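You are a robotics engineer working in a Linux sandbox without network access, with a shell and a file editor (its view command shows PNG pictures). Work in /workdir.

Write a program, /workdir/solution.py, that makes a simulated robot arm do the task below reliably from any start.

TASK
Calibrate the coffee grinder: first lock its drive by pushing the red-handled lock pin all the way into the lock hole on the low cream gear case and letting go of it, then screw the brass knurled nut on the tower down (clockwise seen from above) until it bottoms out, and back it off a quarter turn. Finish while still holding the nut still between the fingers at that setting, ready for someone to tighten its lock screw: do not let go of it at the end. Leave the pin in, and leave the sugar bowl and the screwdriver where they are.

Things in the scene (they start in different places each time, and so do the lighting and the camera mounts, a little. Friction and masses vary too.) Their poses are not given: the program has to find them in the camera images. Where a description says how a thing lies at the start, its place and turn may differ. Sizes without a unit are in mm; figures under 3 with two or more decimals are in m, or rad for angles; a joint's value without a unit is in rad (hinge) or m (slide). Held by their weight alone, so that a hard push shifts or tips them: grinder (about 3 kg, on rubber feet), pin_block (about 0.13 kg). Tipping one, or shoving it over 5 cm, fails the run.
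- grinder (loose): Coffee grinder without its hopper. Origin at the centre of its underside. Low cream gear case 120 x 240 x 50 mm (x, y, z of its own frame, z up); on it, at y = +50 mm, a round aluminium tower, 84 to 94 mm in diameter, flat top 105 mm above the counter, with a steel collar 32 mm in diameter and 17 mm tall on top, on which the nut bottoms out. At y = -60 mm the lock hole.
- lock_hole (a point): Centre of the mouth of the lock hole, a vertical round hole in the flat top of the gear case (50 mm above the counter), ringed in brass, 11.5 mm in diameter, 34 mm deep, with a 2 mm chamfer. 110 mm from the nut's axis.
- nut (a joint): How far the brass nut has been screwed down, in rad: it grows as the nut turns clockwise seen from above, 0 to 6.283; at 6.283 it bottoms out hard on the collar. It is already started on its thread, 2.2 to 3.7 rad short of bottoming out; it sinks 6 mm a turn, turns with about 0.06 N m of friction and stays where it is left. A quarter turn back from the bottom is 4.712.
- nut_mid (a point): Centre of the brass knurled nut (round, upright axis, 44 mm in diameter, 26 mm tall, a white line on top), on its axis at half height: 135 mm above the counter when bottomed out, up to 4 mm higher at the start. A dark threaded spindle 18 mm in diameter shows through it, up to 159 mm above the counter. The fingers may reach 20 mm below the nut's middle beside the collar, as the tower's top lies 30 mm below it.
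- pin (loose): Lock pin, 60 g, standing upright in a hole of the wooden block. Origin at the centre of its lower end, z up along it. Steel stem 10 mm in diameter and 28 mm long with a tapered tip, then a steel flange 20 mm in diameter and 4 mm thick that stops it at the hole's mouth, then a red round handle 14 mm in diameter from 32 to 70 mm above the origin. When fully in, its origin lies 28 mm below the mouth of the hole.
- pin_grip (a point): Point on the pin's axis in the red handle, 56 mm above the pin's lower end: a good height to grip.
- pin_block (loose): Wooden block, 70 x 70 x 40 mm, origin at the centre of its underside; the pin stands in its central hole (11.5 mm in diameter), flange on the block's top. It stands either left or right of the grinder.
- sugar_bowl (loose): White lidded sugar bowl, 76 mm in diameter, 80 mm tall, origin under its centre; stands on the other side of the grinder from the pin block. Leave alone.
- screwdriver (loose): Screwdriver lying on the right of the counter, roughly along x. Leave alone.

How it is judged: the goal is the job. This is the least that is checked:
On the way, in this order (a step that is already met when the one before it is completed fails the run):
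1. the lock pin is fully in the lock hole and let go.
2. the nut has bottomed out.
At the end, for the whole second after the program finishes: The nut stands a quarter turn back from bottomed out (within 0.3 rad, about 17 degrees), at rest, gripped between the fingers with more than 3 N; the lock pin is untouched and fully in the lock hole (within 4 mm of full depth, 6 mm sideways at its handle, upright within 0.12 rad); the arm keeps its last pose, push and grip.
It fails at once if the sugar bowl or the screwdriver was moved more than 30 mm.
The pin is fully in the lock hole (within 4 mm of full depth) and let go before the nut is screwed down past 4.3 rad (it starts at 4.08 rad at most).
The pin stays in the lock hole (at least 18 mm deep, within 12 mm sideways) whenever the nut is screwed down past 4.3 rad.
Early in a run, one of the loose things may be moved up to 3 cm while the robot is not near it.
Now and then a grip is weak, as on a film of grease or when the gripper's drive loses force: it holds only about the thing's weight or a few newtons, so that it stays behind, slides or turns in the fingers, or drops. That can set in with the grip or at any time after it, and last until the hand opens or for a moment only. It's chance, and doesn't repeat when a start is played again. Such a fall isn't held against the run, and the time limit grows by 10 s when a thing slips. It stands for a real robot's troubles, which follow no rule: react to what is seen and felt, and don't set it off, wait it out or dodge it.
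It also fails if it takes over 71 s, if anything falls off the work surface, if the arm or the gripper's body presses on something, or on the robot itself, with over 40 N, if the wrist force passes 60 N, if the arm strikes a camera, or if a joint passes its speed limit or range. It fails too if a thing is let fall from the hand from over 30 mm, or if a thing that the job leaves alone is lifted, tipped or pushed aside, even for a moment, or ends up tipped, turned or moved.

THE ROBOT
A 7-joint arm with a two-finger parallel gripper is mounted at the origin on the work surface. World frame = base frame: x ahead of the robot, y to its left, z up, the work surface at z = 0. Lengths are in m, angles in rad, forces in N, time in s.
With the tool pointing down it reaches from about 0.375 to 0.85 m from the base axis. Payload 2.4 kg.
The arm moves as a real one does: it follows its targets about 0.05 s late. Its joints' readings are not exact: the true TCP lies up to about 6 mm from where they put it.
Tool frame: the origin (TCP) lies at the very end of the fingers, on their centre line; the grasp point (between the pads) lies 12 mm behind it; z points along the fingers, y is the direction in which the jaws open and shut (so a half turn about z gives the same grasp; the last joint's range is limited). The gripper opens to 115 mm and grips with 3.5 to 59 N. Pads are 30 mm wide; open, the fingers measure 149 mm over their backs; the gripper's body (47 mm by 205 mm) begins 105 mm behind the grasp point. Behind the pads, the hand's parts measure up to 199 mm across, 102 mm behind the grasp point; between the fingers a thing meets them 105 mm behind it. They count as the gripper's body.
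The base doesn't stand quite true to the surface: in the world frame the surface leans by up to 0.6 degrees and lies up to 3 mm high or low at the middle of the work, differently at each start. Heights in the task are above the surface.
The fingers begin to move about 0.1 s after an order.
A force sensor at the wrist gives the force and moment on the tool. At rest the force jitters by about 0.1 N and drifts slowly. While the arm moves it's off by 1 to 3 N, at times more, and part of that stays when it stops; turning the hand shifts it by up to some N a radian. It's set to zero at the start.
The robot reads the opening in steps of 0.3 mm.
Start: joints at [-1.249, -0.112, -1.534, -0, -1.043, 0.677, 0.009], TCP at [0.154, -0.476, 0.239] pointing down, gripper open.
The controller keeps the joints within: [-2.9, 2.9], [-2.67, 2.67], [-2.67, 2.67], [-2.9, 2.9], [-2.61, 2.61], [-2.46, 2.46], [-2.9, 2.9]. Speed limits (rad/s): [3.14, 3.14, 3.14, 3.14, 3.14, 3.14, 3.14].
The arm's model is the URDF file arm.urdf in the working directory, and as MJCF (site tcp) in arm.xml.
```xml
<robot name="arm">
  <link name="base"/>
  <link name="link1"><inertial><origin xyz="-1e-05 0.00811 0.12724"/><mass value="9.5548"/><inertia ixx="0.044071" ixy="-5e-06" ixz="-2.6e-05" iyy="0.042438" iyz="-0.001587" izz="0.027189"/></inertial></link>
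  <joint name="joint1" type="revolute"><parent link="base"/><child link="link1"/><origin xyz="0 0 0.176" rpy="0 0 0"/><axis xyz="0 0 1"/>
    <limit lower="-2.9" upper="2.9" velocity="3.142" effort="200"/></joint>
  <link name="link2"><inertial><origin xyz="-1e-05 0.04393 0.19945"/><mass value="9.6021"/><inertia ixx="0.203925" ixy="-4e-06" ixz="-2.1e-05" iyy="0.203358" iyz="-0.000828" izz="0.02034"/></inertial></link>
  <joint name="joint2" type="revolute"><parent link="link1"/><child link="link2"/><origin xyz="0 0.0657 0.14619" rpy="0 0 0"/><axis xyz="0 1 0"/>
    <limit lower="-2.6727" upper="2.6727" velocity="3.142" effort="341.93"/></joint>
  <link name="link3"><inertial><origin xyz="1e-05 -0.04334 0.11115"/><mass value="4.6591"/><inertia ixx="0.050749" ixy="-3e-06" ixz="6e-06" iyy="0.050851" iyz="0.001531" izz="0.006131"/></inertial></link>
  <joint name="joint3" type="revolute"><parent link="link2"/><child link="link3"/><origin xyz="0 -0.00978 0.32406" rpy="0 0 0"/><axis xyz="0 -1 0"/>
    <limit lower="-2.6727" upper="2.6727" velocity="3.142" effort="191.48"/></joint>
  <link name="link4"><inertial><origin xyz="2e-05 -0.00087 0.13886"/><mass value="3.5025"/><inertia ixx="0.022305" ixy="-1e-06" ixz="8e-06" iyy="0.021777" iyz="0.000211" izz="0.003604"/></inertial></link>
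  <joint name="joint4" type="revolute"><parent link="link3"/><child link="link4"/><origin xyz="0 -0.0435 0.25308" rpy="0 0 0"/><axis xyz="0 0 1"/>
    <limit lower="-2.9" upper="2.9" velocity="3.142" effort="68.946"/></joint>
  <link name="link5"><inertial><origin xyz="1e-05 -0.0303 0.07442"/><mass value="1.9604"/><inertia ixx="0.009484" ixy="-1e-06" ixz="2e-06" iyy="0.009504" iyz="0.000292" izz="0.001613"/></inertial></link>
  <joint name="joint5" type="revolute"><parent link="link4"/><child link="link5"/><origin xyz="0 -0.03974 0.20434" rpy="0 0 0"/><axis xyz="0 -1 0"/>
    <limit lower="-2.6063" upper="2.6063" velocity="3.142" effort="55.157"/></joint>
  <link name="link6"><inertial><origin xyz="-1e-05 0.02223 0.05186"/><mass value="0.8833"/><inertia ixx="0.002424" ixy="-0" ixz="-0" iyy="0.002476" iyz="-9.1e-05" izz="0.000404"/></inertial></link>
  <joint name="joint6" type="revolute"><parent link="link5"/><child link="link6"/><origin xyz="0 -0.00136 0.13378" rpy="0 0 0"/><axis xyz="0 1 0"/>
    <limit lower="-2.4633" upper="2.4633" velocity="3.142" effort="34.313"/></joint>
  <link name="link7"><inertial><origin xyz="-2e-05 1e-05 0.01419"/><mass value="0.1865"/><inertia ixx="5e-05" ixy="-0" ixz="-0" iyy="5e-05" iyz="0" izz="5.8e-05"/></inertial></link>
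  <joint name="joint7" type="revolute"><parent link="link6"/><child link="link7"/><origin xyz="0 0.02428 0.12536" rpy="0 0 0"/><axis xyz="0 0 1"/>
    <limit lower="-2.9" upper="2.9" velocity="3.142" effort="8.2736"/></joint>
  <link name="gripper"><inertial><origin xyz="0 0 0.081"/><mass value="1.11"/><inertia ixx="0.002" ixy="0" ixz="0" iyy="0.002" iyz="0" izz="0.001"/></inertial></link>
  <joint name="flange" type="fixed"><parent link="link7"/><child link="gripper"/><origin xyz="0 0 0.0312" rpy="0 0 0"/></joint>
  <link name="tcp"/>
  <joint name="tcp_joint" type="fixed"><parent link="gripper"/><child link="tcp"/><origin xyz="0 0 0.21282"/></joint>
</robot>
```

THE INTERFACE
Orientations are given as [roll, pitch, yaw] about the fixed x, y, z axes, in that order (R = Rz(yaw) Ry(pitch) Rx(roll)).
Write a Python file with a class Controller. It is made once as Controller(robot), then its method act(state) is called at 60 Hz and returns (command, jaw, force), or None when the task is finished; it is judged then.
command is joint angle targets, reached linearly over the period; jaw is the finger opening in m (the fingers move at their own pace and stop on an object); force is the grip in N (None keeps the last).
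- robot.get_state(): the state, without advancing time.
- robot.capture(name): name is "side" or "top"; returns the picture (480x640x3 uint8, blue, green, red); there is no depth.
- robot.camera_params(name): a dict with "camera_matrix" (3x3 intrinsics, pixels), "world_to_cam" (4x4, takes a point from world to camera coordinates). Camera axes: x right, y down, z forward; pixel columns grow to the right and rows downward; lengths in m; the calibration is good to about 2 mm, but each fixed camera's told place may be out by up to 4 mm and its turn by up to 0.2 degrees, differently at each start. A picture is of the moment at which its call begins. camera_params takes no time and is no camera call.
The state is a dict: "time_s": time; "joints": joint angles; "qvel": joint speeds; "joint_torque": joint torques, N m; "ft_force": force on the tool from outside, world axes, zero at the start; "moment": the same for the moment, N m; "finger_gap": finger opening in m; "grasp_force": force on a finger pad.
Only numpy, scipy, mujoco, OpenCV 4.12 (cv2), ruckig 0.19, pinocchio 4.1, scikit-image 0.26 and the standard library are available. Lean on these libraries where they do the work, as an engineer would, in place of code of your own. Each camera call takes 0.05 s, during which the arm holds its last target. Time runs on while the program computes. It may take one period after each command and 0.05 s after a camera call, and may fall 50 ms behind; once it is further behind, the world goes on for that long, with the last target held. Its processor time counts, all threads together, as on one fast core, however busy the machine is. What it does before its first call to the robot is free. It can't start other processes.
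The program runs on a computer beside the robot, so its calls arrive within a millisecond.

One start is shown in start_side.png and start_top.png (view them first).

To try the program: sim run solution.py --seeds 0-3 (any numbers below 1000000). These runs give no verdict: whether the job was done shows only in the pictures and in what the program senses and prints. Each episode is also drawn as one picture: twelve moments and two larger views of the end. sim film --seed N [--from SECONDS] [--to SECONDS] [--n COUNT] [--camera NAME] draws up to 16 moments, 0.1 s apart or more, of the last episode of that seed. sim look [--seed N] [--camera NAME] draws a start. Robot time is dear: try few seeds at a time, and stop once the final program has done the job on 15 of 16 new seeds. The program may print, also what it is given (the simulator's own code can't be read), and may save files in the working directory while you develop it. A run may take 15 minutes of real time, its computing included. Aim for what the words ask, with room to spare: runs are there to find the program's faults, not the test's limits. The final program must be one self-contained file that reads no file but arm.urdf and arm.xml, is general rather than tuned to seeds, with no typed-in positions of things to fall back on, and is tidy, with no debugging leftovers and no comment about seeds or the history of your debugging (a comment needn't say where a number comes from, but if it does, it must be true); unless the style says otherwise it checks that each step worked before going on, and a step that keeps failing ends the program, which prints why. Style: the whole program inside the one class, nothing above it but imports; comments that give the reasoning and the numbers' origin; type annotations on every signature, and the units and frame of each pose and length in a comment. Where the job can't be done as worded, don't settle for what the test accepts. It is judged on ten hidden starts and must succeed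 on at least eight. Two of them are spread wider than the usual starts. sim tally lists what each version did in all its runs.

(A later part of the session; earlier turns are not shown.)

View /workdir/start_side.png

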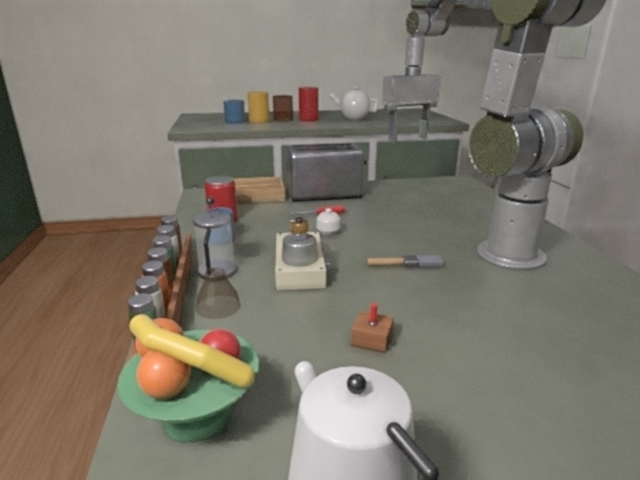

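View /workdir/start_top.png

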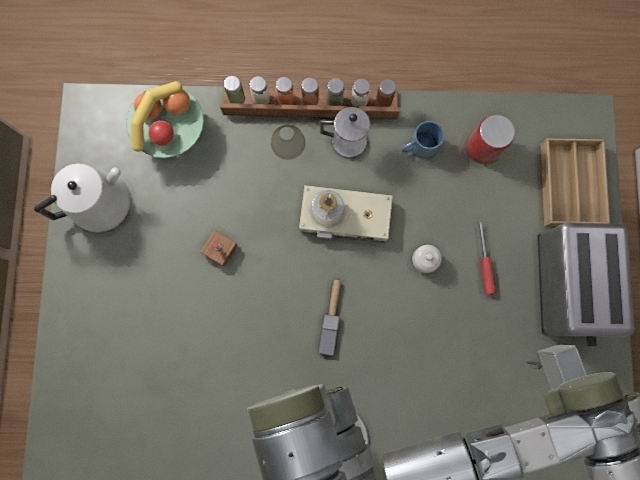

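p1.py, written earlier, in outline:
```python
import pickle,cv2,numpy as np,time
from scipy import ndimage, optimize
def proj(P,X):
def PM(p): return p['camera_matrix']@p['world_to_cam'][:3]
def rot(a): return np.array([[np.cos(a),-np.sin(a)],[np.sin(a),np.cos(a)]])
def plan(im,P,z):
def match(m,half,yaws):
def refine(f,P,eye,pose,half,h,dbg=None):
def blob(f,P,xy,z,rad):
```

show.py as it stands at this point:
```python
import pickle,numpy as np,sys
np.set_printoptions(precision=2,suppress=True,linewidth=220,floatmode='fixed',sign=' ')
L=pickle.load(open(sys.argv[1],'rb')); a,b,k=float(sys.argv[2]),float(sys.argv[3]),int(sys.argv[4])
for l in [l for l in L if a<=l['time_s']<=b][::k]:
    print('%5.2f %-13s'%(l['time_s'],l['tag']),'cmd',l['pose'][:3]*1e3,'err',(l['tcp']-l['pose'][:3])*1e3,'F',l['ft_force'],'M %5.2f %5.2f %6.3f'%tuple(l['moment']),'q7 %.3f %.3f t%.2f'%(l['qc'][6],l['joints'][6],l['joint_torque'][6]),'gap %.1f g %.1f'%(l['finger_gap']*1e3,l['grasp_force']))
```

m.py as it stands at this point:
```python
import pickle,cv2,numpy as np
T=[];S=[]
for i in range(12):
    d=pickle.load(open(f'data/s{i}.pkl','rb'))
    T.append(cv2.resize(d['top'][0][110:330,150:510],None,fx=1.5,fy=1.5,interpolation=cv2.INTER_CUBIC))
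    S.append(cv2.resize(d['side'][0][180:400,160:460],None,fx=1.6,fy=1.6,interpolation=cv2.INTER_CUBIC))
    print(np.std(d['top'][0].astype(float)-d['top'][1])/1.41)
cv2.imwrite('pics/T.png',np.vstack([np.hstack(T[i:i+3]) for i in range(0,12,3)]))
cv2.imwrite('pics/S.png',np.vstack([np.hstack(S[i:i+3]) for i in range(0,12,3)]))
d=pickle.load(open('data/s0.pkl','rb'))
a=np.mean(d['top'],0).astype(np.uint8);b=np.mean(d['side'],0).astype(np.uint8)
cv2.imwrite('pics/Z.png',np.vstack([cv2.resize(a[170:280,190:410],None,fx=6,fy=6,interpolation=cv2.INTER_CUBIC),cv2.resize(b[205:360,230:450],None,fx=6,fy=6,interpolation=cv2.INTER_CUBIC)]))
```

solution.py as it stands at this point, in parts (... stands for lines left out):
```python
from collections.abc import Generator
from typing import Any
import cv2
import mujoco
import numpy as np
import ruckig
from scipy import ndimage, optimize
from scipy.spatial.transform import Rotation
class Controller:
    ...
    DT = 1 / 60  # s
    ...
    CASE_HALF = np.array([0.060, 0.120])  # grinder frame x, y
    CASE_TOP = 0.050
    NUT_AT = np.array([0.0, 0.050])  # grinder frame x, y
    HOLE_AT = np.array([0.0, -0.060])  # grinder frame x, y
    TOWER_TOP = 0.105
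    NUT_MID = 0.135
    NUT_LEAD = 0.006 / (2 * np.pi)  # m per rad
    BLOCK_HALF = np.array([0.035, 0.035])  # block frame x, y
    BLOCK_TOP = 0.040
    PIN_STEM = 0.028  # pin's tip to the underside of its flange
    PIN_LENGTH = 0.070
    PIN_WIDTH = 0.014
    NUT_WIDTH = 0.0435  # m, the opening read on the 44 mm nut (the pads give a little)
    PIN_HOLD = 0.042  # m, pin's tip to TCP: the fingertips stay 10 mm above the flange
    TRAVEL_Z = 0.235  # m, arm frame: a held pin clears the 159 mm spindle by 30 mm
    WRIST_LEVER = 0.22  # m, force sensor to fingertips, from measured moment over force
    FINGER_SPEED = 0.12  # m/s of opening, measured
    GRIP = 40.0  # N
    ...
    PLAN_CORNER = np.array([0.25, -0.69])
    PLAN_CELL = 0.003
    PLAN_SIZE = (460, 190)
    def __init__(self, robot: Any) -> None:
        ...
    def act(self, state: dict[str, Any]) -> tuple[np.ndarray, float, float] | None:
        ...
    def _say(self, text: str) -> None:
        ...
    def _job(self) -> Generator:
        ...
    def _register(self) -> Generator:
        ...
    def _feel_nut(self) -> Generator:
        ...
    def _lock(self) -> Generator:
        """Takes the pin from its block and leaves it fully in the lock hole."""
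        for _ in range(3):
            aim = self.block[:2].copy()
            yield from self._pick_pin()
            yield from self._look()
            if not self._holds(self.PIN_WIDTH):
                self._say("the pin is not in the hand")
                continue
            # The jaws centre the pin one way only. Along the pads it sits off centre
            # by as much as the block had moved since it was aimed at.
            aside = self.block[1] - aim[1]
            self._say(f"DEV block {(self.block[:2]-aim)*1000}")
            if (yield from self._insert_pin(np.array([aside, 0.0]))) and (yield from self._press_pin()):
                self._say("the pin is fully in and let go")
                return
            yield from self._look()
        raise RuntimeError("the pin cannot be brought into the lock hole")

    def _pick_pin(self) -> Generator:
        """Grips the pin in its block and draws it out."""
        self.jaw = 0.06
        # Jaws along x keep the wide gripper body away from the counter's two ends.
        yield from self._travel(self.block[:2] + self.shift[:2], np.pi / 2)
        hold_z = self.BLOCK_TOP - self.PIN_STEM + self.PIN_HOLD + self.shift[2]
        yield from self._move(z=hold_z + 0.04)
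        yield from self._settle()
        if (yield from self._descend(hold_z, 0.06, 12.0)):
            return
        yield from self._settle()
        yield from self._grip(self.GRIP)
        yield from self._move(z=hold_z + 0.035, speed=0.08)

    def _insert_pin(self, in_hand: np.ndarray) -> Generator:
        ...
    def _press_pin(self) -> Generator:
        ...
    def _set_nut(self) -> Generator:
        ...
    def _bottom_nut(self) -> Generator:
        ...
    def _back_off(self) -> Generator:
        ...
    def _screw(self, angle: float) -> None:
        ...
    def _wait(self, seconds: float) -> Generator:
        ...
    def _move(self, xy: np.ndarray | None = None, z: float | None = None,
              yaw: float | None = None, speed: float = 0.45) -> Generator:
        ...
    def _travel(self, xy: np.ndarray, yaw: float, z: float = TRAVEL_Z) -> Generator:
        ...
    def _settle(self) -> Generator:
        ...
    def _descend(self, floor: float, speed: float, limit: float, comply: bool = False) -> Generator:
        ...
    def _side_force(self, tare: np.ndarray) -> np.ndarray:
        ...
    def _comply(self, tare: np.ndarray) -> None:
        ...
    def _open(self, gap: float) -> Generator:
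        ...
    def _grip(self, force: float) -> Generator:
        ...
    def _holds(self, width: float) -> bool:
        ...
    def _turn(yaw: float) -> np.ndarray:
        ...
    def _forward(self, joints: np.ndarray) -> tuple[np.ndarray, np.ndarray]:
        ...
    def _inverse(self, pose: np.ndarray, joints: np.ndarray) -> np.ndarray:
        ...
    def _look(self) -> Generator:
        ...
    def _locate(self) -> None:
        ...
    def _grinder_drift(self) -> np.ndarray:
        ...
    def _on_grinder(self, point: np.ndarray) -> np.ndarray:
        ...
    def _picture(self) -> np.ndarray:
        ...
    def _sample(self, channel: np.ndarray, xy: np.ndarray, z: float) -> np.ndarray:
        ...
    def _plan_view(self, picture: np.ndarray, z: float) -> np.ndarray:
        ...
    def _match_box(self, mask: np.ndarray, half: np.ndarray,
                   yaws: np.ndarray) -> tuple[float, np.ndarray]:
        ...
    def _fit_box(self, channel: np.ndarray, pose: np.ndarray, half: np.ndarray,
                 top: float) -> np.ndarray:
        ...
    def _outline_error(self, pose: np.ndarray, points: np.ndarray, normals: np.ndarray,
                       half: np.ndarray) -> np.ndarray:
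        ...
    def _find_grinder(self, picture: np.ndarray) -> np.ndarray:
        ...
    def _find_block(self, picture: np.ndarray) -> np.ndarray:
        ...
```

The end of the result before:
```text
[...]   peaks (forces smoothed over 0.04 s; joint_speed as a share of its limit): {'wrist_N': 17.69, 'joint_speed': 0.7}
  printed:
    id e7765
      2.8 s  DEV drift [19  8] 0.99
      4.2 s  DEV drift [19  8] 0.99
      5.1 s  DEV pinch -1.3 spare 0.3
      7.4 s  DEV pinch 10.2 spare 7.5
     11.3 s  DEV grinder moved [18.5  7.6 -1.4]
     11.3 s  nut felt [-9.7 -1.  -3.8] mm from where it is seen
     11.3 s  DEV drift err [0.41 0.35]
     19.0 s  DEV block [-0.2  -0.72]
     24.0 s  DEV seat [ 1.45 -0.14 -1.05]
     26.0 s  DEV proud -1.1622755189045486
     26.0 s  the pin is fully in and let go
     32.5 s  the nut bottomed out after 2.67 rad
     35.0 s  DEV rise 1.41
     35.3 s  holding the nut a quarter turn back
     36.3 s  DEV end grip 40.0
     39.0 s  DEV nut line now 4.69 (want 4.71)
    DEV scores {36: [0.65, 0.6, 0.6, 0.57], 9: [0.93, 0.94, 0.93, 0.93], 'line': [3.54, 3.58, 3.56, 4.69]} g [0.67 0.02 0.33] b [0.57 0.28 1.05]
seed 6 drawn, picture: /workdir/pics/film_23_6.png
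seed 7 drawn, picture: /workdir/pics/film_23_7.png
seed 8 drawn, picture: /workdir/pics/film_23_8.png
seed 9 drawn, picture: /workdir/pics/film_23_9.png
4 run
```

```bash
cd /workdir; cat > v3.py <<'E'
import pickle,cv2,numpy as np,sys,glob
from solution import Controller as C
from p1 import blob
np.set_printoptions(precision=1,suppress=True,sign=' ',floatmode='fixed')
rows=[]
for n in ['9e5d3','8025f','1bfb2','030df','392bf','55f07','beb6f','e7765']:
    pics,P,eye=pickle.load(open(f'data/P{n}.pkl','rb')); c=C.__new__(C); c.projection=P;c.eye=eye
    L=pickle.load(open(f'data/L{n}.pkl','rb'))
    grip=[l for l in L if l['tag']=='pick_p/grip'][-1]
    seat=[l for l in L if l['tag']=='insert/open'][0]
    felt=[l for l in L if l['tag']=='feel_n/descen'][-1]
    t,p=[x for x in pics if x[0]>grip['time_s']][0]; p=p.astype(np.float32)
    b=c._find_block(p); c.grinder=c._find_grinder(p); h,_=blob(p[...,2],P,b[:2],.04,.014)
    sh=felt['pose'][:2]-c._on_grinder(c.NUT_AT)
    hole=c._on_grinder(c.HOLE_AT); lh,_=blob(p[...,2],P,hole,.05,.011)
    print(n,'blk',b[:2]*1e3,'fit-tcp',(b[:2]+sh-grip['tcp'][:2])*1e3,'blob-tcp',(h+sh-grip['tcp'][:2])*1e3,'hole-seat',(hole+sh-seat['tcp'][:2])*1e3,'lockblob',(lh-hole)*1e3,'yaw %.2f'%c.grinder[2],sh*1e3)
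E
python v3.py;  python show.py data/Lbeb6f.pkl 21.5 27 6 | cut -c1-190
```

```text
9e5d3 blk [ 520.3  437.0] fit-tcp [-0.9 -2.5] blob-tcp [-1.9 -2.8] hole-seat [-6.8 -0.8] lockblob [-2.2  1.8] yaw -0.49 [-11.4  -1.6]
8025f blk [ 591.2 -222.0] fit-tcp [-1.7  2.5] blob-tcp [-1.7  4.6] hole-seat [ 3.9 -0.2] lockblob [-3.1  0.1] yaw 0.10 [-6.7  2.2]
1bfb2 blk [ 549.8 -164.3] fit-tcp [-0.3  2.8] blob-tcp [-1.1  4.1] hole-seat [ 5.7 -0.2] lockblob [-1.5  1.0] yaw -0.50 [-1.1  0.7]
030df blk [ 488.3 -190.3] fit-tcp [-3.0  3.6] blob-tcp [-3.2  4.9] hole-seat [ 6.6 -1.1] lockblob [-1.7 -1.1] yaw -0.26 [-4.6 -3.8]
392bf blk [ 421.9  442.7] fit-tcp [-1.0 -0.9] blob-tcp [-2.0 -0.6] hole-seat [-1.0 -0.7] lockblob [-3.1 -0.2] yaw -0.15 [-2.4 -0.6]
55f07 blk [ 497.2  453.6] fit-tcp [-1.8  0.5] blob-tcp [-2.5  0.9] hole-seat [-1.1 -1.8] lockblob [-2.5  0.2] yaw -0.33 [-5.4 -1.0]
beb6f blk [ 558.9 -144.6] fit-tcp [-0.9  0.5] blob-tcp [-2.1  1.7] hole-seat [ 4.1 -0.5] lockblob [-2.4 -1.0] yaw 0.34 [-5.4 -0.3]
e7765 blk [ 568.6  283.4] fit-tcp [ 0.1 -1.1] blob-tcp [-0.0 -0.9] hole-seat [-2.2  0.0] lockblob [-0.5  1.3] yaw 0.33 [-9.7 -1.1]
21.50 insert/descen cmd [ 533.86   83.70  104.93] err [ 0.09 -0.02  3.68] F [ 2.20 -0.39 -0.61] M  0.01  0.01  0.027 q7 0.164 0.164 t0.21 gap 13.2 g 40.0
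21.60 insert/descen cmd [ 533.86   83.70  101.93] err [-0.60 -0.16  2.65] F [ 1.46 -0.05 -0.74] M  0.00  0.02  0.024 q7 0.164 0.164 t0.21 gap 13.2 g 40.0
21.70 insert/descen cmd [ 533.86   83.70   98.93] err [-0.38 -0.11  2.14] F [ 1.84  0.32 -0.47] M  0.01  0.01  0.026 q7 0.164 0.164 t0.21 gap 13.2 g 40.0
21.80 insert/descen cmd [ 533.86   83.70   95.93] err [-0.20 -0.09  1.94] F [ 2.20  0.05 -0.29] M  0.00  0.01  0.023 q7 0.164 0.164 t0.19 gap 13.2 g 40.0
21.90 insert/descen cmd [ 533.86   83.70   92.93] err [-0.16 -0.10  1.79] F [ 1.74  0.30 -0.24] M  0.01  0.02  0.028 q7 0.164 0.164 t0.21 gap 13.2 g 40.0
22.00 insert/descen cmd [ 533.86   83.70   89.93] err [-0.10 -0.07  1.74] F [ 2.53  0.56 -0.35] M  0.00  0.02  0.027 q7 0.164 0.164 t0.20 gap 13.2 g 40.0
22.10 insert/descen cmd [ 533.86   83.70   86.93] err [-0.06 -0.05  1.71] F [ 1.66  0.10 -0.44] M -0.00  0.02  0.020 q7 0.164 0.164 t0.18 gap 13.2 g 40.0
22.20 insert/descen cmd [ 533.68   83.70   83.93] err [ 1.16  0.04  3.58] F [ 0.12 -0.61 11.79] M -0.09  0.54  0.015 q7 0.164 0.164 t0.17 gap 13.2 g 40.0
22.30 insert/move   cmd [ 533.68   83.70   88.72] err [ 1.51  0.10 -1.37] F [-0.37 -0.11 14.61] M -0.07  0.59  0.024 q7 0.164 0.164 t0.15 gap 13.2 g 40.0
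22.40 insert/move   cmd [ 533.68   83.70   91.99] err [ 1.05  0.04 -4.55] F [  1.45   0.32  11.05] M  0.01  0.19  0.022 q7 0.164 0.164 t0.18 gap 13.2 g 40.0
22.50 insert/settle cmd [ 533.68   83.70   92.48] err [ 0.84  0.01 -4.57] F [ 2.11  0.44  4.26] M  0.01  0.10  0.027 q7 0.164 0.164 t0.21 gap 13.2 g 40.0
22.60 insert/settle cmd [ 533.68   83.70   92.48] err [ 0.67 -0.00 -4.63] F [ 2.34  0.59  4.83] M  0.02 -0.02  0.028 q7 0.164 0.164 t0.16 gap 13.2 g 40.0
22.70 insert/settle cmd [ 533.68   83.70   92.48] err [ 0.33 -0.04 -4.46] F [ 3.26  0.36  1.85] M  0.04 -0.18  0.033 q7 0.164 0.164 t0.17 gap 13.2 g 40.0
22.80 insert/settle cmd [ 533.68   83.70   92.48] err [-1.45 -0.30 -4.22] F [ 2.18 -0.28 -0.59] M -0.00  0.04  0.025 q7 0.164 0.164 t0.21 gap 13.2 g 40.0
22.90 insert/settle cmd [ 533.68   83.70   92.48] err [-1.20 -0.28 -2.87] F [ 2.43  0.10 -0.55] M -0.00  0.01  0.027 q7 0.164 0.164 t0.12 gap 13.2 g 40.0
23.00 insert/move   cmd [ 533.69   83.70   92.48] err [-0.21 -0.10 -1.31] F [ 2.40  0.41 -0.58] M  0.01  0.00  0.024 q7 0.164 0.164 t0.16 gap 13.2 g 40.0
23.10 insert/move   cmd [ 535.51   83.70   92.48] err [-1.90 -0.08 -0.61] F [ 1.89  0.23 -0.60] M -0.00  0.03  0.036 q7 0.163 0.164 t0.11 gap 13.2 g 40.0
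23.20 insert/move   cmd [ 538.60   83.70   92.48] err [-2.11  0.43  2.19] F [ 1.59  0.57 -0.19] M  0.00  0.09  0.030 q7 0.162 0.164 t-0.24 gap 13.2 g 40.0
23.30 insert/settle cmd [ 538.86   83.70   92.48] err [ 0.70  0.77  2.61] F [ 2.42  0.04 -0.29] M -0.01 -0.01  0.029 q7 0.162 0.163 t-0.29 gap 13.2 g 40.0
23.40 insert/descen cmd [ 538.86   83.70   92.48] err [-0.32  0.78  1.24] F [ 2.06  0.43 -0.74] M  0.01  0.05  0.026 q7 0.162 0.163 t-0.31 gap 13.2 g 40.0
23.50 insert/descen cmd [ 538.86   83.70   90.98] err [ 0.05  0.79  2.84] F [ 2.76  0.40 -0.05] M  0.01  0.01  0.024 q7 0.162 0.163 t-0.33 gap 13.2 g 40.0
23.60 insert/descen cmd [ 538.86   83.70   87.98] err [-0.33  0.65  4.21] F [ 1.44  0.36 -0.50] M -0.02  0.07  0.027 q7 0.162 0.162 t-0.30 gap 13.2 g 40.0
23.70 insert/descen cmd [ 538.86   83.70   84.98] err [ 1.46  1.05  4.51] F [ 2.35  0.62  0.24] M  0.02 -0.04  0.031 q7 0.162 0.162 t-0.27 gap 13.2 g 40.0
23.80 insert/descen cmd [ 538.70   83.70   81.98] err [ 2.33  0.99  5.89] F [  1.02   0.03  14.09] M -0.11  0.45  0.023 q7 0.162 0.162 t-0.33 gap 13.2 g 40.0
23.90 insert/move   cmd [ 538.70   83.70   89.00] err [ 2.28  1.00 -1.12] F [ 0.57 -0.15 10.35] M -0.04  0.39  0.025 q7 0.162 0.162 t-0.29 gap 13.2 g 40.0
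24.00 insert/move   cmd [ 538.70   83.70   92.27] err [ 1.85  0.97 -4.27] F [ 1.65 -0.15  6.33] M  0.05  0.04  0.029 q7 0.162 0.162 t-0.28 gap 13.2 g 40.0
24.10 insert/settle cmd [ 538.70   83.70   92.76] err [-0.11  0.76 -4.48] F [ 2.31 -0.13  0.02] M -0.00 -0.00  0.028 q7 0.162 0.162 t-0.26 gap 13.2 g 40.0
24.20 insert/settle cmd [ 538.70   83.70   92.76] err [-1.45  0.55 -4.18] F [ 1.87  0.15 -0.79] M  0.01  0.02  0.026 q7 0.162 0.162 t-0.30 gap 13.2 g 40.0
24.30 insert/settle cmd [ 538.70   83.70   92.76] err [-0.93  0.55 -2.60] F [ 2.57 -0.16 -0.42] M -0.00  0.02  0.027 q7 0.162 0.162 t-0.30 gap 13.2 g 40.0
24.40 insert/move   cmd [ 538.65   83.70   92.76] err [-0.33  0.47 -1.22] F [ 2.16  0.52 -0.48] M  0.01  0.00  0.029 q7 0.162 0.162 t-0.31 gap 13.2 g 40.0
24.50 insert/move   cmd [ 535.84   83.70   92.76] err [ 2.29  0.19 -0.56] F [ 2.55  0.49 -1.07] M  0.01 -0.03  0.028 q7 0.163 0.162 t-0.25 gap 13.2 g 40.0
24.60 insert/move   cmd [ 530.46   83.70   92.76] err [ 5.42 -0.22  2.49] F [ 2.97  0.67 -0.41] M  0.00 -0.02  0.028 q7 0.165 0.162 t0.35 gap 13.2 g 40.0
24.70 insert/move   cmd [ 528.86   83.70   92.76] err [ 1.47 -0.94  2.99] F [ 1.42  0.01 -1.22] M -0.00  0.11  0.023 q7 0.165 0.164 t0.30 gap 13.2 g 40.0
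24.80 insert/settle cmd [ 528.86   83.70   92.76] err [ 0.20 -1.26  1.88] F [ 2.51  0.25 -0.35] M  0.01 -0.02  0.024 q7 0.165 0.164 t0.33 gap 13.2 g 40.0
24.90 insert/settle cmd [ 528.86   83.70   92.76] err [-0.33 -1.30  1.42] F [ 2.80  0.20 -0.30] M  0.02 -0.00  0.027 q7 0.165 0.165 t0.30 gap 13.2 g 40.0
25.00 insert/settle cmd [ 528.86   83.70   92.76] err [ 0.19 -1.26  1.24] F [ 2.89  0.52 -0.26] M  0.01 -0.00  0.036 q7 0.165 0.165 t0.29 gap 13.2 g 40.0
25.10 insert/settle cmd [ 528.86   83.70   92.76] err [ 0.53 -1.18  1.07] F [ 2.80  0.35 -0.57] M  0.00  0.01  0.035 q7 0.165 0.165 t0.32 gap 13.2 g 40.0
25.20 insert/settle cmd [ 528.86   83.70   92.76] err [ 0.73 -0.78  0.95] F [ 2.21  0.21 -0.48] M  0.00  0.02  0.031 q7 0.165 0.165 t0.28 gap 13.2 g 40.0
25.30 insert/descen cmd [ 528.86   83.70   92.76] err [ 0.85 -0.45  0.90] F [ 2.59  0.42 -0.41] M  0.01  0.02  0.031 q7 0.165 0.165 t0.32 gap 13.2 g 40.0
25.40 insert/descen cmd [ 528.86   83.70   90.76] err [ 0.95 -0.14  2.86] F [ 2.22  0.20 -0.25] M  0.01  0.04  0.030 q7 0.165 0.165 t0.29 gap 13.2 g 40.0
25.50 insert/descen cmd [ 528.86   83.70   87.76] err [ 0.79 -0.00  3.48] F [ 3.55  1.23 -0.85] M  0.01 -0.04  0.028 q7 0.165 0.165 t0.29 gap 13.2 g 40.0
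25.60 insert/descen cmd [ 528.87   83.71   84.76] err [-0.94 -0.13  2.00] F [ 2.81  1.12 -0.39] M  0.18 -0.16  0.027 q7 0.165 0.165 t0.32 gap 13.2 g 40.0
25.70 insert/descen cmd [ 528.94   83.78   81.76] err [ 0.27  0.12  2.26] F [ 3.34  1.11  0.47] M  0.22 -0.16  0.029 q7 0.165 0.165 t0.29 gap 13.2 g 40.0
25.80 insert/descen cmd [ 529.05   83.91   78.76] err [ 0.11  0.13  1.90] F [ 3.40  1.03  0.01] M  0.25 -0.21  0.031 q7 0.166 0.165 t0.29 gap 13.2 g 40.0
25.90 insert/descen cmd [ 529.15   84.02   75.76] err [ 0.04  0.08  1.80] F [ 3.08  1.17  0.06] M  0.22 -0.19  0.040 q7 0.166 0.166 t0.31 gap 13.2 g 40.0
26.00 insert/descen cmd [ 529.26   84.11   72.76] err [-0.03  0.03  1.74] F [ 3.19  1.05  0.20] M  0.19 -0.20  0.025 q7 0.166 0.166 t0.32 gap 13.2 g 40.0
26.10 insert/descen cmd [ 529.35   84.18   69.76] err [-0.09 -0.02  1.70] F [ 3.10  1.21 -0.12] M  0.17 -0.19  0.036 q7 0.166 0.166 t0.29 gap 13.2 g 40.0
26.20 insert/descen cmd [ 529.44   84.23   66.76] err [-0.11 -0.05  1.68] F [ 3.06  0.80 -0.15] M  0.16 -0.17  0.029 q7 0.166 0.166 t0.28 gap 13.2 g 40.0
26.30 insert/descen cmd [ 529.51   84.27   63.76] err [-0.16 -0.08  1.66] F [ 3.15  0.35 -0.41] M  0.14 -0.16  0.028 q7 0.166 0.166 t0.30 gap 13.2 g 40.0
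26.40 insert/descen cmd [ 529.57   84.28   60.76] err [-0.18 -0.07  1.64] F [ 3.18  0.74 -0.24] M  0.11 -0.15  0.028 q7 0.166 0.166 t0.30 gap 13.2 g 40.0
26.50 insert/descen cmd [ 529.57   84.28   57.76] err [ 0.21 -0.09  2.51] F [ 1.30  1.07  5.93] M  0.08  0.32  0.025 q7 0.166 0.166 t0.30 gap 13.2 g 40.0
26.60 insert/open   cmd [ 529.47   84.28   60.15] err [ 1.66  0.04 -0.04] F [ 0.75 -0.01 14.76] M -0.07  0.58  0.022 q7 0.166 0.166 t0.31 gap 13.2 g 40.0
26.70 insert/open   cmd [ 529.47   84.28   60.15] err [ 1.86  0.12 -0.96] F [ 4.60  1.16  0.96] M  0.04 -0.23  0.027 q7 0.166 0.166 t0.34 gap 15.9 g 0.0
26.80 insert/open   cmd [ 529.47   84.28   60.15] err [-1.07 -0.36 -2.66] F [ 1.17  0.75 -0.39] M -0.03  0.10  0.030 q7 0.166 0.166 t0.32 gap 26.6 g 0.0
26.90 press_/move   cmd [ 529.47   84.28   60.54] err [ 0.32 -0.09 -2.27] F [ 2.62  0.97  0.43] M  0.02 -0.05  0.025 q7 0.166 0.166 t0.32 gap 31.2 g 0.0
27.00 press_/move   cmd [ 529.47   84.28   66.25] err [-1.82 -0.44 -8.32] F [ 2.13  0.68 -0.85] M  0.01  0.01  0.035 q7 0.166 0.166 t0.30 gap 31.8 g 0.0
```

```bash
cd /workdir; cat > e3.py <<'E'
exec(open('ed.py').read())
rep('''            aim = self.block[:2].copy()
            yield from self._pick_pin()''','''            gripped_at = yield from self._pick_pin()''')
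rep('''            # The jaws centre the pin one way only. Along the pads it sits off centre
            # by as much as the block had moved since it was aimed at.
            aside = self.block[1] - aim[1]
            self._say(f"DEV block {(self.block[:2]-aim)*1000}")
''','''            # The jaws centre the pin one way only. Where it sits along the pads is told
            # by the hole it came out of, which shows more sharply than the pin did.
            aside = (self._empty_hole() + self.shift[:2] - gripped_at)[1]
            self._say(f"DEV aside {aside*1000:.1f}")
''')
rep('''draws it out."""''','''draws it out; returns the TCP's x, y at the
        grip (m, arm frame)."""''')
rep('''        if (yield from self._descend(hold_z, 0.06, 12.0)):
            return
        yield from self._settle()
        yield from self._grip(self.GRIP)
        yield from self._move(z=hold_z + 0.035, speed=0.08)
''','''        if not (yield from self._descend(hold_z, 0.06, 12.0)):
            yield from self._settle()
            yield from self._grip(self.GRIP)
        gripped_at = self.tcp[:2]
        yield from self._move(z=hold_z + 0.035, speed=0.08)
        return gripped_at
''')
s=s.rstrip('\n')+'''

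    def _empty_hole(self) -> np.ndarray:
        """The x, y of the block's dark, empty hole in the last look (m, seen frame)."""
        grid = self.block[:2] + np.mgrid[-14:15, -14:15].transpose(1, 2, 0) * 0.001
        red = self._sample(self.view[..., 2], grid, self.BLOCK_TOP)
        darkness = np.clip((np.median(red) + red.min()) / 2 - red, 0.0, None)
        return np.average(grid.reshape(-1, 2), axis=0, weights=darkness.ravel())
'''
done()
E
python e3.py; cat solution.py devtail.py > dev.py; sim run dev.py --seeds 10-17 | grep -v -e 'drift' -e pinch -e drawn -e printed
```

```text
seed 10: ran (42.59 s, 0.38 s of it while the program computed)
  peaks (forces smoothed over 0.04 s; joint_speed as a share of its limit): {'wrist_N': 18.65, 'joint_speed': 0.7}
    id ff53a
     10.8 s  DEV grinder moved [  6.2 -20.7  -1.3]
     10.8 s  nut felt [-4.1 -0.7 -1. ] mm from where it is seen
     18.6 s  DEV aside 1.6
     22.4 s  DEV seat [ 0.72 -0.07 26.14]
     23.9 s  DEV seat [ 7.18 -0.37 27.  ]
     26.2 s  DEV seat [-2.55  0.53 -0.6 ]
     28.2 s  DEV proud -1.3418118394314948
     28.2 s  the pin is fully in and let go
     34.9 s  the nut bottomed out after 2.96 rad
     37.3 s  DEV rise 1.39
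     37.6 s  holding the nut a quarter turn back
     38.6 s  DEV end grip 40.0
     41.1 s  DEV nut line now 4.67 (want 4.71)
    DEV scores {36: [0.58, 0.61, 0.6, 0.59], 9: [0.85, 0.82, 0.87, 0.87], 'line': [3.33, 3.26, 3.26, 4.69]} g [ 0.59  0.01 -0.42] b [ 0.54 -0.28  1.16]
seed 11: ran (45.75 s, 0.43 s of it while the program computed)
  peaks (forces smoothed over 0.04 s; joint_speed as a share of its limit): {'wrist_N': 21.36, 'joint_speed': 0.7}
    id f3ce1
     11.6 s  DEV grinder moved [-8.6 25.3 -0.3]
     11.6 s  nut felt [ 1.6 -1.  -6. ] mm from where it is seen
     20.4 s  DEV aside 1.6
     24.4 s  DEV seat [ 1.36  0.23 24.47]
     26.1 s  DEV seat [ 7.87  0.87 24.8 ]
     28.6 s  DEV seat [-3.63  0.43 -2.93]
     30.5 s  DEV proud -0.6822629363521515
     30.5 s  the pin is fully in and let go
     38.0 s  the nut bottomed out after 3.48 rad
     40.4 s  DEV rise 1.35
     40.7 s  holding the nut a quarter turn back
     41.7 s  DEV end grip 40.0
     44.3 s  DEV nut line now 4.78 (want 4.71)
    DEV scores {36: [0.61, 0.61, 0.61, 0.58], 9: [0.85, 0.85, 0.85, 0.85], 'line': [2.74, 2.74, 2.74, 4.8]} g [ 0.49  0.2  -0.56] b [ 0.46 -0.37  0.32]
seed 12: ran (41.12 s, 0.33 s of it while the program computed)
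  peaks (forces smoothed over 0.04 s; joint_speed as a share of its limit): {'wrist_N': 18.43, 'joint_speed': 0.7}
    id 3bef2
     11.4 s  DEV grinder moved [-13.1   9.2   0.2]
     11.4 s  nut felt [-7.9 -3.4 -1. ] mm from where it is seen
     19.6 s  DEV aside -0.7
     24.1 s  DEV seat [1.39 0.43 0.91]
     26.1 s  DEV proud -0.5402507990799055
     26.1 s  the pin is fully in and let go
     33.1 s  the nut bottomed out after 3.20 rad
     35.6 s  DEV rise 1.41
     35.9 s  holding the nut a quarter turn back
     36.9 s  DEV end grip 40.0
     39.7 s  DEV nut line now 4.80 (want 4.71)
    DEV scores {36: [0.62, 0.64, 0.63, 0.59], 9: [0.91, 0.9, 0.9, 0.89], 'line': [3.09, 3.1, 3.1, 4.81]} g [ 0.62  0.05 -0.39] b [0.55 0.4  0.62]
seed 13: ran (40.53 s, 0.38 s of it while the program computed)
  peaks (forces smoothed over 0.04 s; joint_speed as a share of its limit): {'wrist_N': 21.95, 'joint_speed': 0.7}
    id 9b522
     10.9 s  DEV grinder moved [ -6.2 -27.1   0.2]
     10.9 s  nut felt [-8.  -1.7 -2.2] mm from where it is seen
     18.8 s  DEV aside 1.7
     23.4 s  DEV seat [-0.83  0.46 -0.49]
     25.4 s  DEV proud -1.4776848646398943
     25.4 s  the pin is fully in and let go
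     32.8 s  the nut bottomed out after 3.59 rad
     35.3 s  DEV rise 1.32
     35.6 s  holding the nut a quarter turn back
     36.6 s  DEV end grip 40.0
     39.1 s  DEV nut line now 4.71 (want 4.71)
    DEV scores {36: [0.61, 0.63, 0.63, 0.58], 9: [0.9, 0.9, 0.94, 0.94], 'line': [2.66, 2.68, 2.68, 4.71]} g [ 0.58  0.01 -0.29] b [ 0.62 -0.25  0.8 ]
seed 14: ran (40.58 s, 0.38 s of it while the program computed)
  peaks (forces smoothed over 0.04 s; joint_speed as a share of its limit): {'wrist_N': 22.58, 'joint_speed': 0.7}
    id 3d4f0
     11.9 s  DEV grinder moved [21.  -5.3 -0.7]
     11.9 s  nut felt [-2.7 -4.6 -3.4] mm from where it is seen
     19.3 s  DEV aside 0.0
     23.9 s  DEV seat [ 1.08 -0.05 -0.48]
     25.9 s  DEV proud -0.2961307221545917
     25.9 s  the pin is fully in and let go
     32.6 s  the nut bottomed out after 2.77 rad
     35.1 s  DEV rise 1.37
     35.4 s  holding the nut a quarter turn back
     36.4 s  DEV end grip 40.0
     39.1 s  DEV nut line now 4.75 (want 4.71)
    DEV scores {36: [0.67, 0.65, 0.65, 0.62], 9: [0.89, 0.9, 0.93, 0.93], 'line': [3.44, 3.45, 3.44, 4.75]} g [0.52 0.14 0.44] b [0.56 0.33 1.11]
seed 15: ran (40.64 s, 0.38 s of it while the program computed)
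  peaks (forces smoothed over 0.04 s; joint_speed as a share of its limit): {'wrist_N': 17.99, 'joint_speed': 0.7}
    id 0a7ca
     11.9 s  DEV grinder moved [19.4 15.9 -0.8]
     11.9 s  nut felt [-2.9 -5.6 -4. ] mm from where it is seen
     19.4 s  DEV aside 2.2
     24.1 s  DEV seat [-1.07  0.74  1.61]
     26.1 s  DEV proud -1.7438330632952304
     26.1 s  the pin is fully in and let go
     32.8 s  the nut bottomed out after 2.87 rad
     35.3 s  DEV rise 1.44
     35.6 s  holding the nut a quarter turn back
     36.6 s  DEV end grip 40.0
     39.2 s  DEV nut line now 4.22 (want 4.71)
    DEV scores {36: [0.6, 0.61, 0.62, 0.59], 9: [0.94, 0.94, 0.96, 0.96], 'line': [3.43, 3.43, 3.45, 4.22]} g [ 0.62  0.1  -0.55] b [ 0.45 -0.14  1.35]
seed 16: ran (40.26 s, 0.39 s of it while the program computed)
  peaks (forces smoothed over 0.04 s; joint_speed as a share of its limit): {'wrist_N': 23.39, 'joint_speed': 0.7}
    id 4e59a
     11.3 s  DEV grinder moved [ -7.  -17.4  -0.5]
     11.3 s  nut felt [-3.6  2.1 -0.3] mm from where it is seen
     18.9 s  DEV aside -0.0
     23.7 s  DEV seat [0.4  0.11 0.13]
     25.6 s  DEV proud -0.5786433526710766
     25.6 s  the pin is fully in and let go
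     32.3 s  the nut bottomed out after 2.80 rad
     34.8 s  DEV rise 1.36
     35.1 s  holding the nut a quarter turn back
     36.1 s  DEV end grip 40.0
     38.8 s  DEV nut line now 4.74 (want 4.71)
    DEV scores {36: [0.69, 0.62, 0.63, 0.61], 9: [0.89, 0.88, 0.88, 0.89], 'line': [3.41, 3.43, 3.43, 4.74]} g [ 0.43  0.16 -0.18] b [0.57 0.39 1.04]
seed 17: ran (40.98 s, 0.36 s of it while the program computed)
  peaks (forces smoothed over 0.04 s; joint_speed as a share of its limit): {'wrist_N': 23.34, 'joint_speed': 0.7}
    id e57e9
     11.2 s  DEV grinder moved [  0.6 -17.    0.1]
     11.2 s  nut felt [ 0.3 -7.1 -0.8] mm from where it is seen
     19.1 s  DEV aside -0.2
     23.8 s  DEV seat [ 1.19  1.18 -2.74]
     25.8 s  DEV proud -1.8054208505347558
     25.8 s  the pin is fully in and let go
     33.0 s  the nut bottomed out after 3.39 rad
     35.5 s  DEV rise 1.34
     35.8 s  holding the nut a quarter turn back
     36.8 s  DEV end grip 40.0
     39.5 s  DEV nut line now 4.76 (want 4.71)
    DEV scores {36: [0.6, 0.56, 0.55, 0.52], 9: [0.9, 0.9, 0.93, 0.93], 'line': [2.91, 2.95, 2.95, 4.76]} g [ 0.54  0.06 -0.16] b [0.34 0.33 0.15]
8 run
```

```bash
cd /workdir; cat > v4.py <<'E'
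import pickle,cv2,numpy as np,sys
from solution import Controller as C
row=[]
for n in sys.argv[1:]:
    pics,P,eye=pickle.load(open(f'data/P{n}.pkl','rb')); c=C.__new__(C); c.projection=P;c.eye=eye
    p=np.mean([x[1] for x in pics[-3:]],0).astype(np.float32); c.grinder=c._find_grinder(p)
    g=np.mgrid[70:-70:-.5,110:-130:-.5].transpose(1,2,0)*.001
    g=g@c._turn(c.grinder[2]).T+c.grinder[:2]
    row.append(np.dstack([c._sample(p[...,k],g,.15) for k in range(3)]))
while len(row)%3: row.append(row[0]*0)
cv2.imwrite('pics/Z.png',np.vstack([np.hstack(row[i:i+3]) for i in range(0,len(row),3)]))
E
python v4.py 0a7ca ff53a f3ce1 3bef2 9b522 3d4f0; sed -i "s/for n in \[.*\]:/for n in sys.argv[1:]:/" v3.py; python v3.py ff53a f3ce1 3bef2 9b522 3d4f0 0a7ca 4e59a e57e9
```

View /workdir/pics/Z.png

```text
ff53a blk [ 540.2 -276.6] fit-tcp [-1.1  0.7] blob-tcp [-1.5  1.6] hole-seat [ 4.1 -0.5] lockblob [-1.7  1.7] yaw -0.42 [-4.1 -0.6]
f3ce1 blk [ 455.0 -366.1] fit-tcp [ 0.8 -0.1] blob-tcp [ 0.1  1.6] hole-seat [ 5.3 -0.4] lockblob [-2.0 -0.5] yaw -0.56 [ 1.6 -1.0]
3bef2 blk [ 553.2  403.6] fit-tcp [-1.4 -0.2] blob-tcp [-1.1 -0.7] hole-seat [-2.1 -0.4] lockblob [-2.3  0.8] yaw -0.39 [-7.9 -3.4]
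9b522 blk [ 616.2 -254.3] fit-tcp [ 0.2  0.5] blob-tcp [ 0.4  1.8] hole-seat [ 2.6 -0.5] lockblob [-2.3  1.0] yaw -0.29 [-8.0 -1.7]
3d4f0 blk [ 557.2  331.2] fit-tcp [-0.8 -0.1] blob-tcp [-1.6  0.0] hole-seat [-1.1  0.1] lockblob [-2.6 -0.5] yaw 0.44 [-2.7 -4.6]
0a7ca blk [ 455.3 -135.8] fit-tcp [-0.6  0.7] blob-tcp [-0.7  2.2] hole-seat [ 3.2 -0.7] lockblob [-1.5 -0.3] yaw -0.55 [-2.9 -5.6]
4e59a blk [ 570.5  389.9] fit-tcp [-0.7  0.1] blob-tcp [-1.1  0.1] hole-seat [-0.4 -0.1] lockblob [-1.0 -0.4] yaw -0.18 [-3.6  2.1]
e57e9 blk [ 338.9  327.7] fit-tcp [-1.4 -0.1] blob-tcp [-1.5 -0.1] hole-seat [-1.4 -1.2] lockblob [-1.9  1.1] yaw -0.16 [ 0.3 -7.0]
[ WARN:0@2.294] global loadsave.cpp:1063 imwrite_ Unsupported depth image for selected encoder is fallbacked to CV_8U.
```

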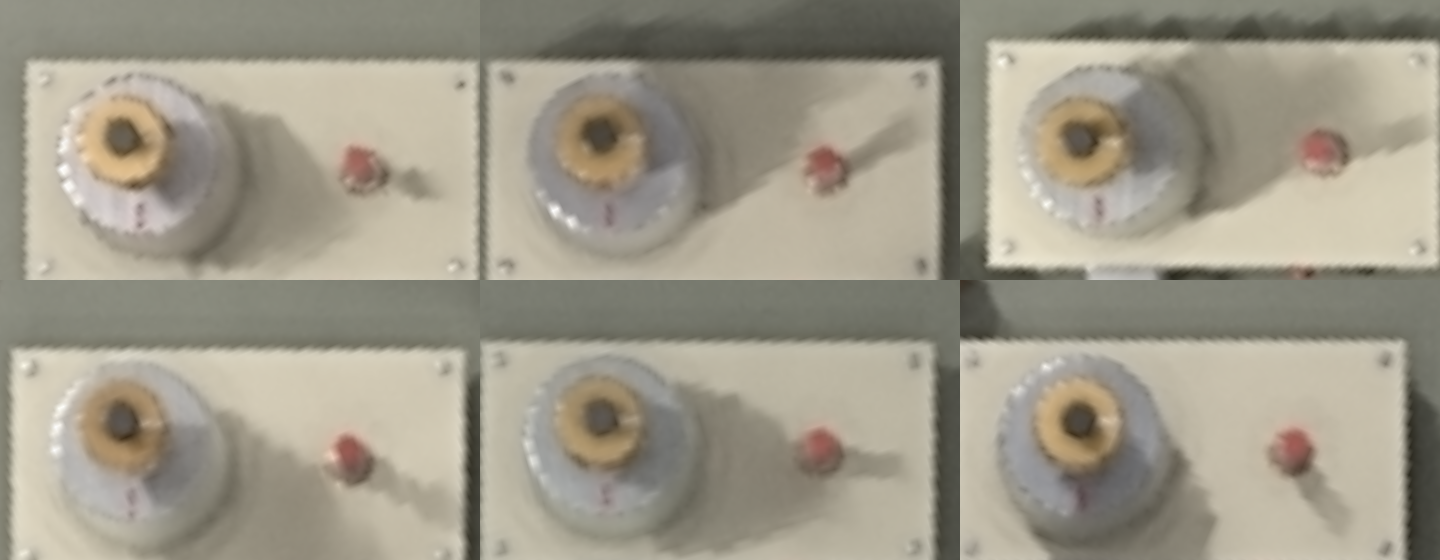

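```bash
cd /workdir; cat > droptail.py <<'E'

_B2=Controller
class Controller(_B2):
    def _job(s):
        s._locate(); s.shift=np.array([-.004,-.001,-.001])
        yield from s._wait(1); yield from s._look()
        yield from s._pick_pin()
        g=s._look(); n=0; k=int(s.eye[0]*1e6)%40+65
        for _ in g:
            n+=1
            if n==k: s.jaw=.03
            yield
        for _ in range(3):
            yield from s._wait(.7); s._locate()
E
cat solution.py devtail.py droptail.py > dev2.py; sim run dev2.py --seeds 10,12,14,15 | grep -v -e scores -e printed
cat > v5.py <<'E'
import pickle,cv2,numpy as np,sys,glob
from solution import Controller as C
A=[];B=[]
for f in sorted(glob.glob('data/P?????.pkl')):
    pics,P,eye=pickle.load(open(f,'rb')); c=C.__new__(C); c.projection=P;c.eye=eye
    for t,p in pics:
        p=p.astype(np.float32)
        try: b=c._find_block(p); c.grinder=c._find_grinder(p)
        except: continue
        red=(p[...,2]+p[...,0]-2*p[...,1])/(p[...,2]+20); g=np.mgrid[-4:5,-4:5].transpose(1,2,0)*.001
        A.append(c._sample(red,b[:2]+g,.07).mean()); B.append(c._sample(red,c._on_grinder(c.HOLE_AT)+g,.08).mean())
print(np.sort(A).round(2));print(np.sort(B).round(2))
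E
python v5.py
```

```text
seed 10: ran (15.38 s, 0.57 s of it while the program computed)
  peaks (forces smoothed over 0.04 s; joint_speed as a share of its limit): {'wrist_N': 8.79, 'joint_speed': 0.72}
    id ff53a
     11.4 s  DEV grinder moved [  6.3 -20.7  -1.2]
seed 12: ran (14.64 s, 0.59 s of it while the program computed)
  peaks (forces smoothed over 0.04 s; joint_speed as a share of its limit): {'wrist_N': 2.98, 'joint_speed': 0.39}
    id 3bef2
     10.7 s  DEV grinder moved [-13.1   9.2   0.4]
seed 14: ran (14.22 s, 0.57 s of it while the program computed)
  peaks (forces smoothed over 0.04 s; joint_speed as a share of its limit): {'wrist_N': 8.72, 'joint_speed': 0.46}
    id 3d4f0
     10.2 s  DEV grinder moved [21.1 -5.3 -1.1]
seed 15: ran (14.89 s, 0.54 s of it while the program computed)
  peaks (forces smoothed over 0.04 s; joint_speed as a share of its limit): {'wrist_N': 2.93, 'joint_speed': 0.74}
    id 0a7ca
     10.9 s  DEV grinder moved [19.6 16.  -0.2]
seed 10 drawn, picture: /workdir/pics/film_35_10.png
seed 12 drawn, picture: /workdir/pics/film_35_12.png
seed 14 drawn, picture: /workdir/pics/film_35_14.png
seed 15 drawn, picture: /workdir/pics/film_35_15.png
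4 run
[-0.03 -0.03 -0.03 -0.02 -0.02  0.04  0.04  0.04  0.04  0.04  0.04  0.04
  0.04  0.05  0.05  0.05  0.05  0.05  0.05  0.06  0.06  0.06  0.06  0.06
  0.06  0.06  0.07  0.07  0.07  0.07  0.07  0.07  0.07  0.07  0.07  0.07
  0.07  0.07  0.07  0.07  0.07  0.07  0.07  0.07  0.08  0.08  0.08  0.08
  0.08  0.08  0.08  0.08  0.08  0.08  0.08  0.08  0.08  0.08  0.08  0.08
  0.08  0.08  0.08  0.08  0.08  0.09  0.09  0.09  0.09  0.09  0.09  0.09
  0.09  0.09  0.09  0.09  0.09  0.09  0.09  0.09  0.09  0.09  0.09  0.09
  0.09  0.09  0.1   0.27  0.28  0.28  0.28  0.29  0.29  0.29  0.29  0.29
  0.29  0.29  0.29  0.3   0.3   0.31  0.31  0.31  0.31  0.32  0.32  0.32
  0.32  0.32  0.32  0.32  0.33  0.33  0.33  0.33  0.33  0.33  0.33  0.34
  0.34  0.34  0.34  0.34  0.34  0.34  0.34  0.34  0.34  0.35  0.35  0.35
  0.35  0.35  0.35  0.36  0.36  0.36  0.37  0.37]
[-0.1  -0.1  -0.1  -0.1  -0.1  -0.1  -0.1  -0.1  -0.1  -0.09 -0.09 -0.09
 -0.09 -0.08 -0.08 -0.08 -0.08 -0.08 -0.08 -0.08 -0.08 -0.08 -0.08 -0.08
 -0.08 -0.08 -0.08 -0.08 -0.08 -0.08 -0.08 -0.08 -0.08 -0.08 -0.08 -0.08
 -0.08 -0.08 -0.08 -0.08 -0.08 -0.08 -0.08 -0.08 -0.08 -0.08 -0.08 -0.08
 -0.08 -0.08 -0.08 -0.08 -0.08 -0.07 -0.07 -0.07 -0.07 -0.07 -0.07 -0.07
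 -0.07 -0.07 -0.07 -0.07 -0.07 -0.07 -0.07 -0.07 -0.07 -0.07 -0.07 -0.07
 -0.07 -0.07 -0.07 -0.07 -0.06 -0.06 -0.06 -0.06 -0.06 -0.02 -0.01 -0.
  0.    0.    0.01  0.01  0.24  0.24  0.24  0.24  0.24  0.25  0.25  0.25
  0.26  0.26  0.26  0.26  0.26  0.26  0.26  0.26  0.26  0.26  0.26  0.26
  0.26  0.26  0.26  0.26  0.27  0.27  0.27  0.27  0.27  0.27  0.27  0.27
  0.27  0.27  0.27  0.28  0.28  0.28  0.28  0.28  0.28  0.29  0.29  0.29
  0.29  0.29  0.29  0.29  0.31  0.31  0.31  0.31]
```

```bash
cd /workdir; cat > v6.py <<'E'
import pickle,cv2,numpy as np,sys
rows=[];Z=[]
for n in sys.argv[1:]:
    pics,P,eye=pickle.load(open(f'data/P{n}.pkl','rb'))
    rows.append(np.hstack([cv2.resize(p[130:340,130:520],None,fx=1.3,fy=1.3,interpolation=cv2.INTER_CUBIC) for t,p in (pics[-4],pics[-3],pics[-1])]))
cv2.imwrite('pics/Z.png',np.vstack(rows))
E
python v6.py ff53a 3bef2 3d4f0 0a7ca
```

View /workdir/pics/Z.png

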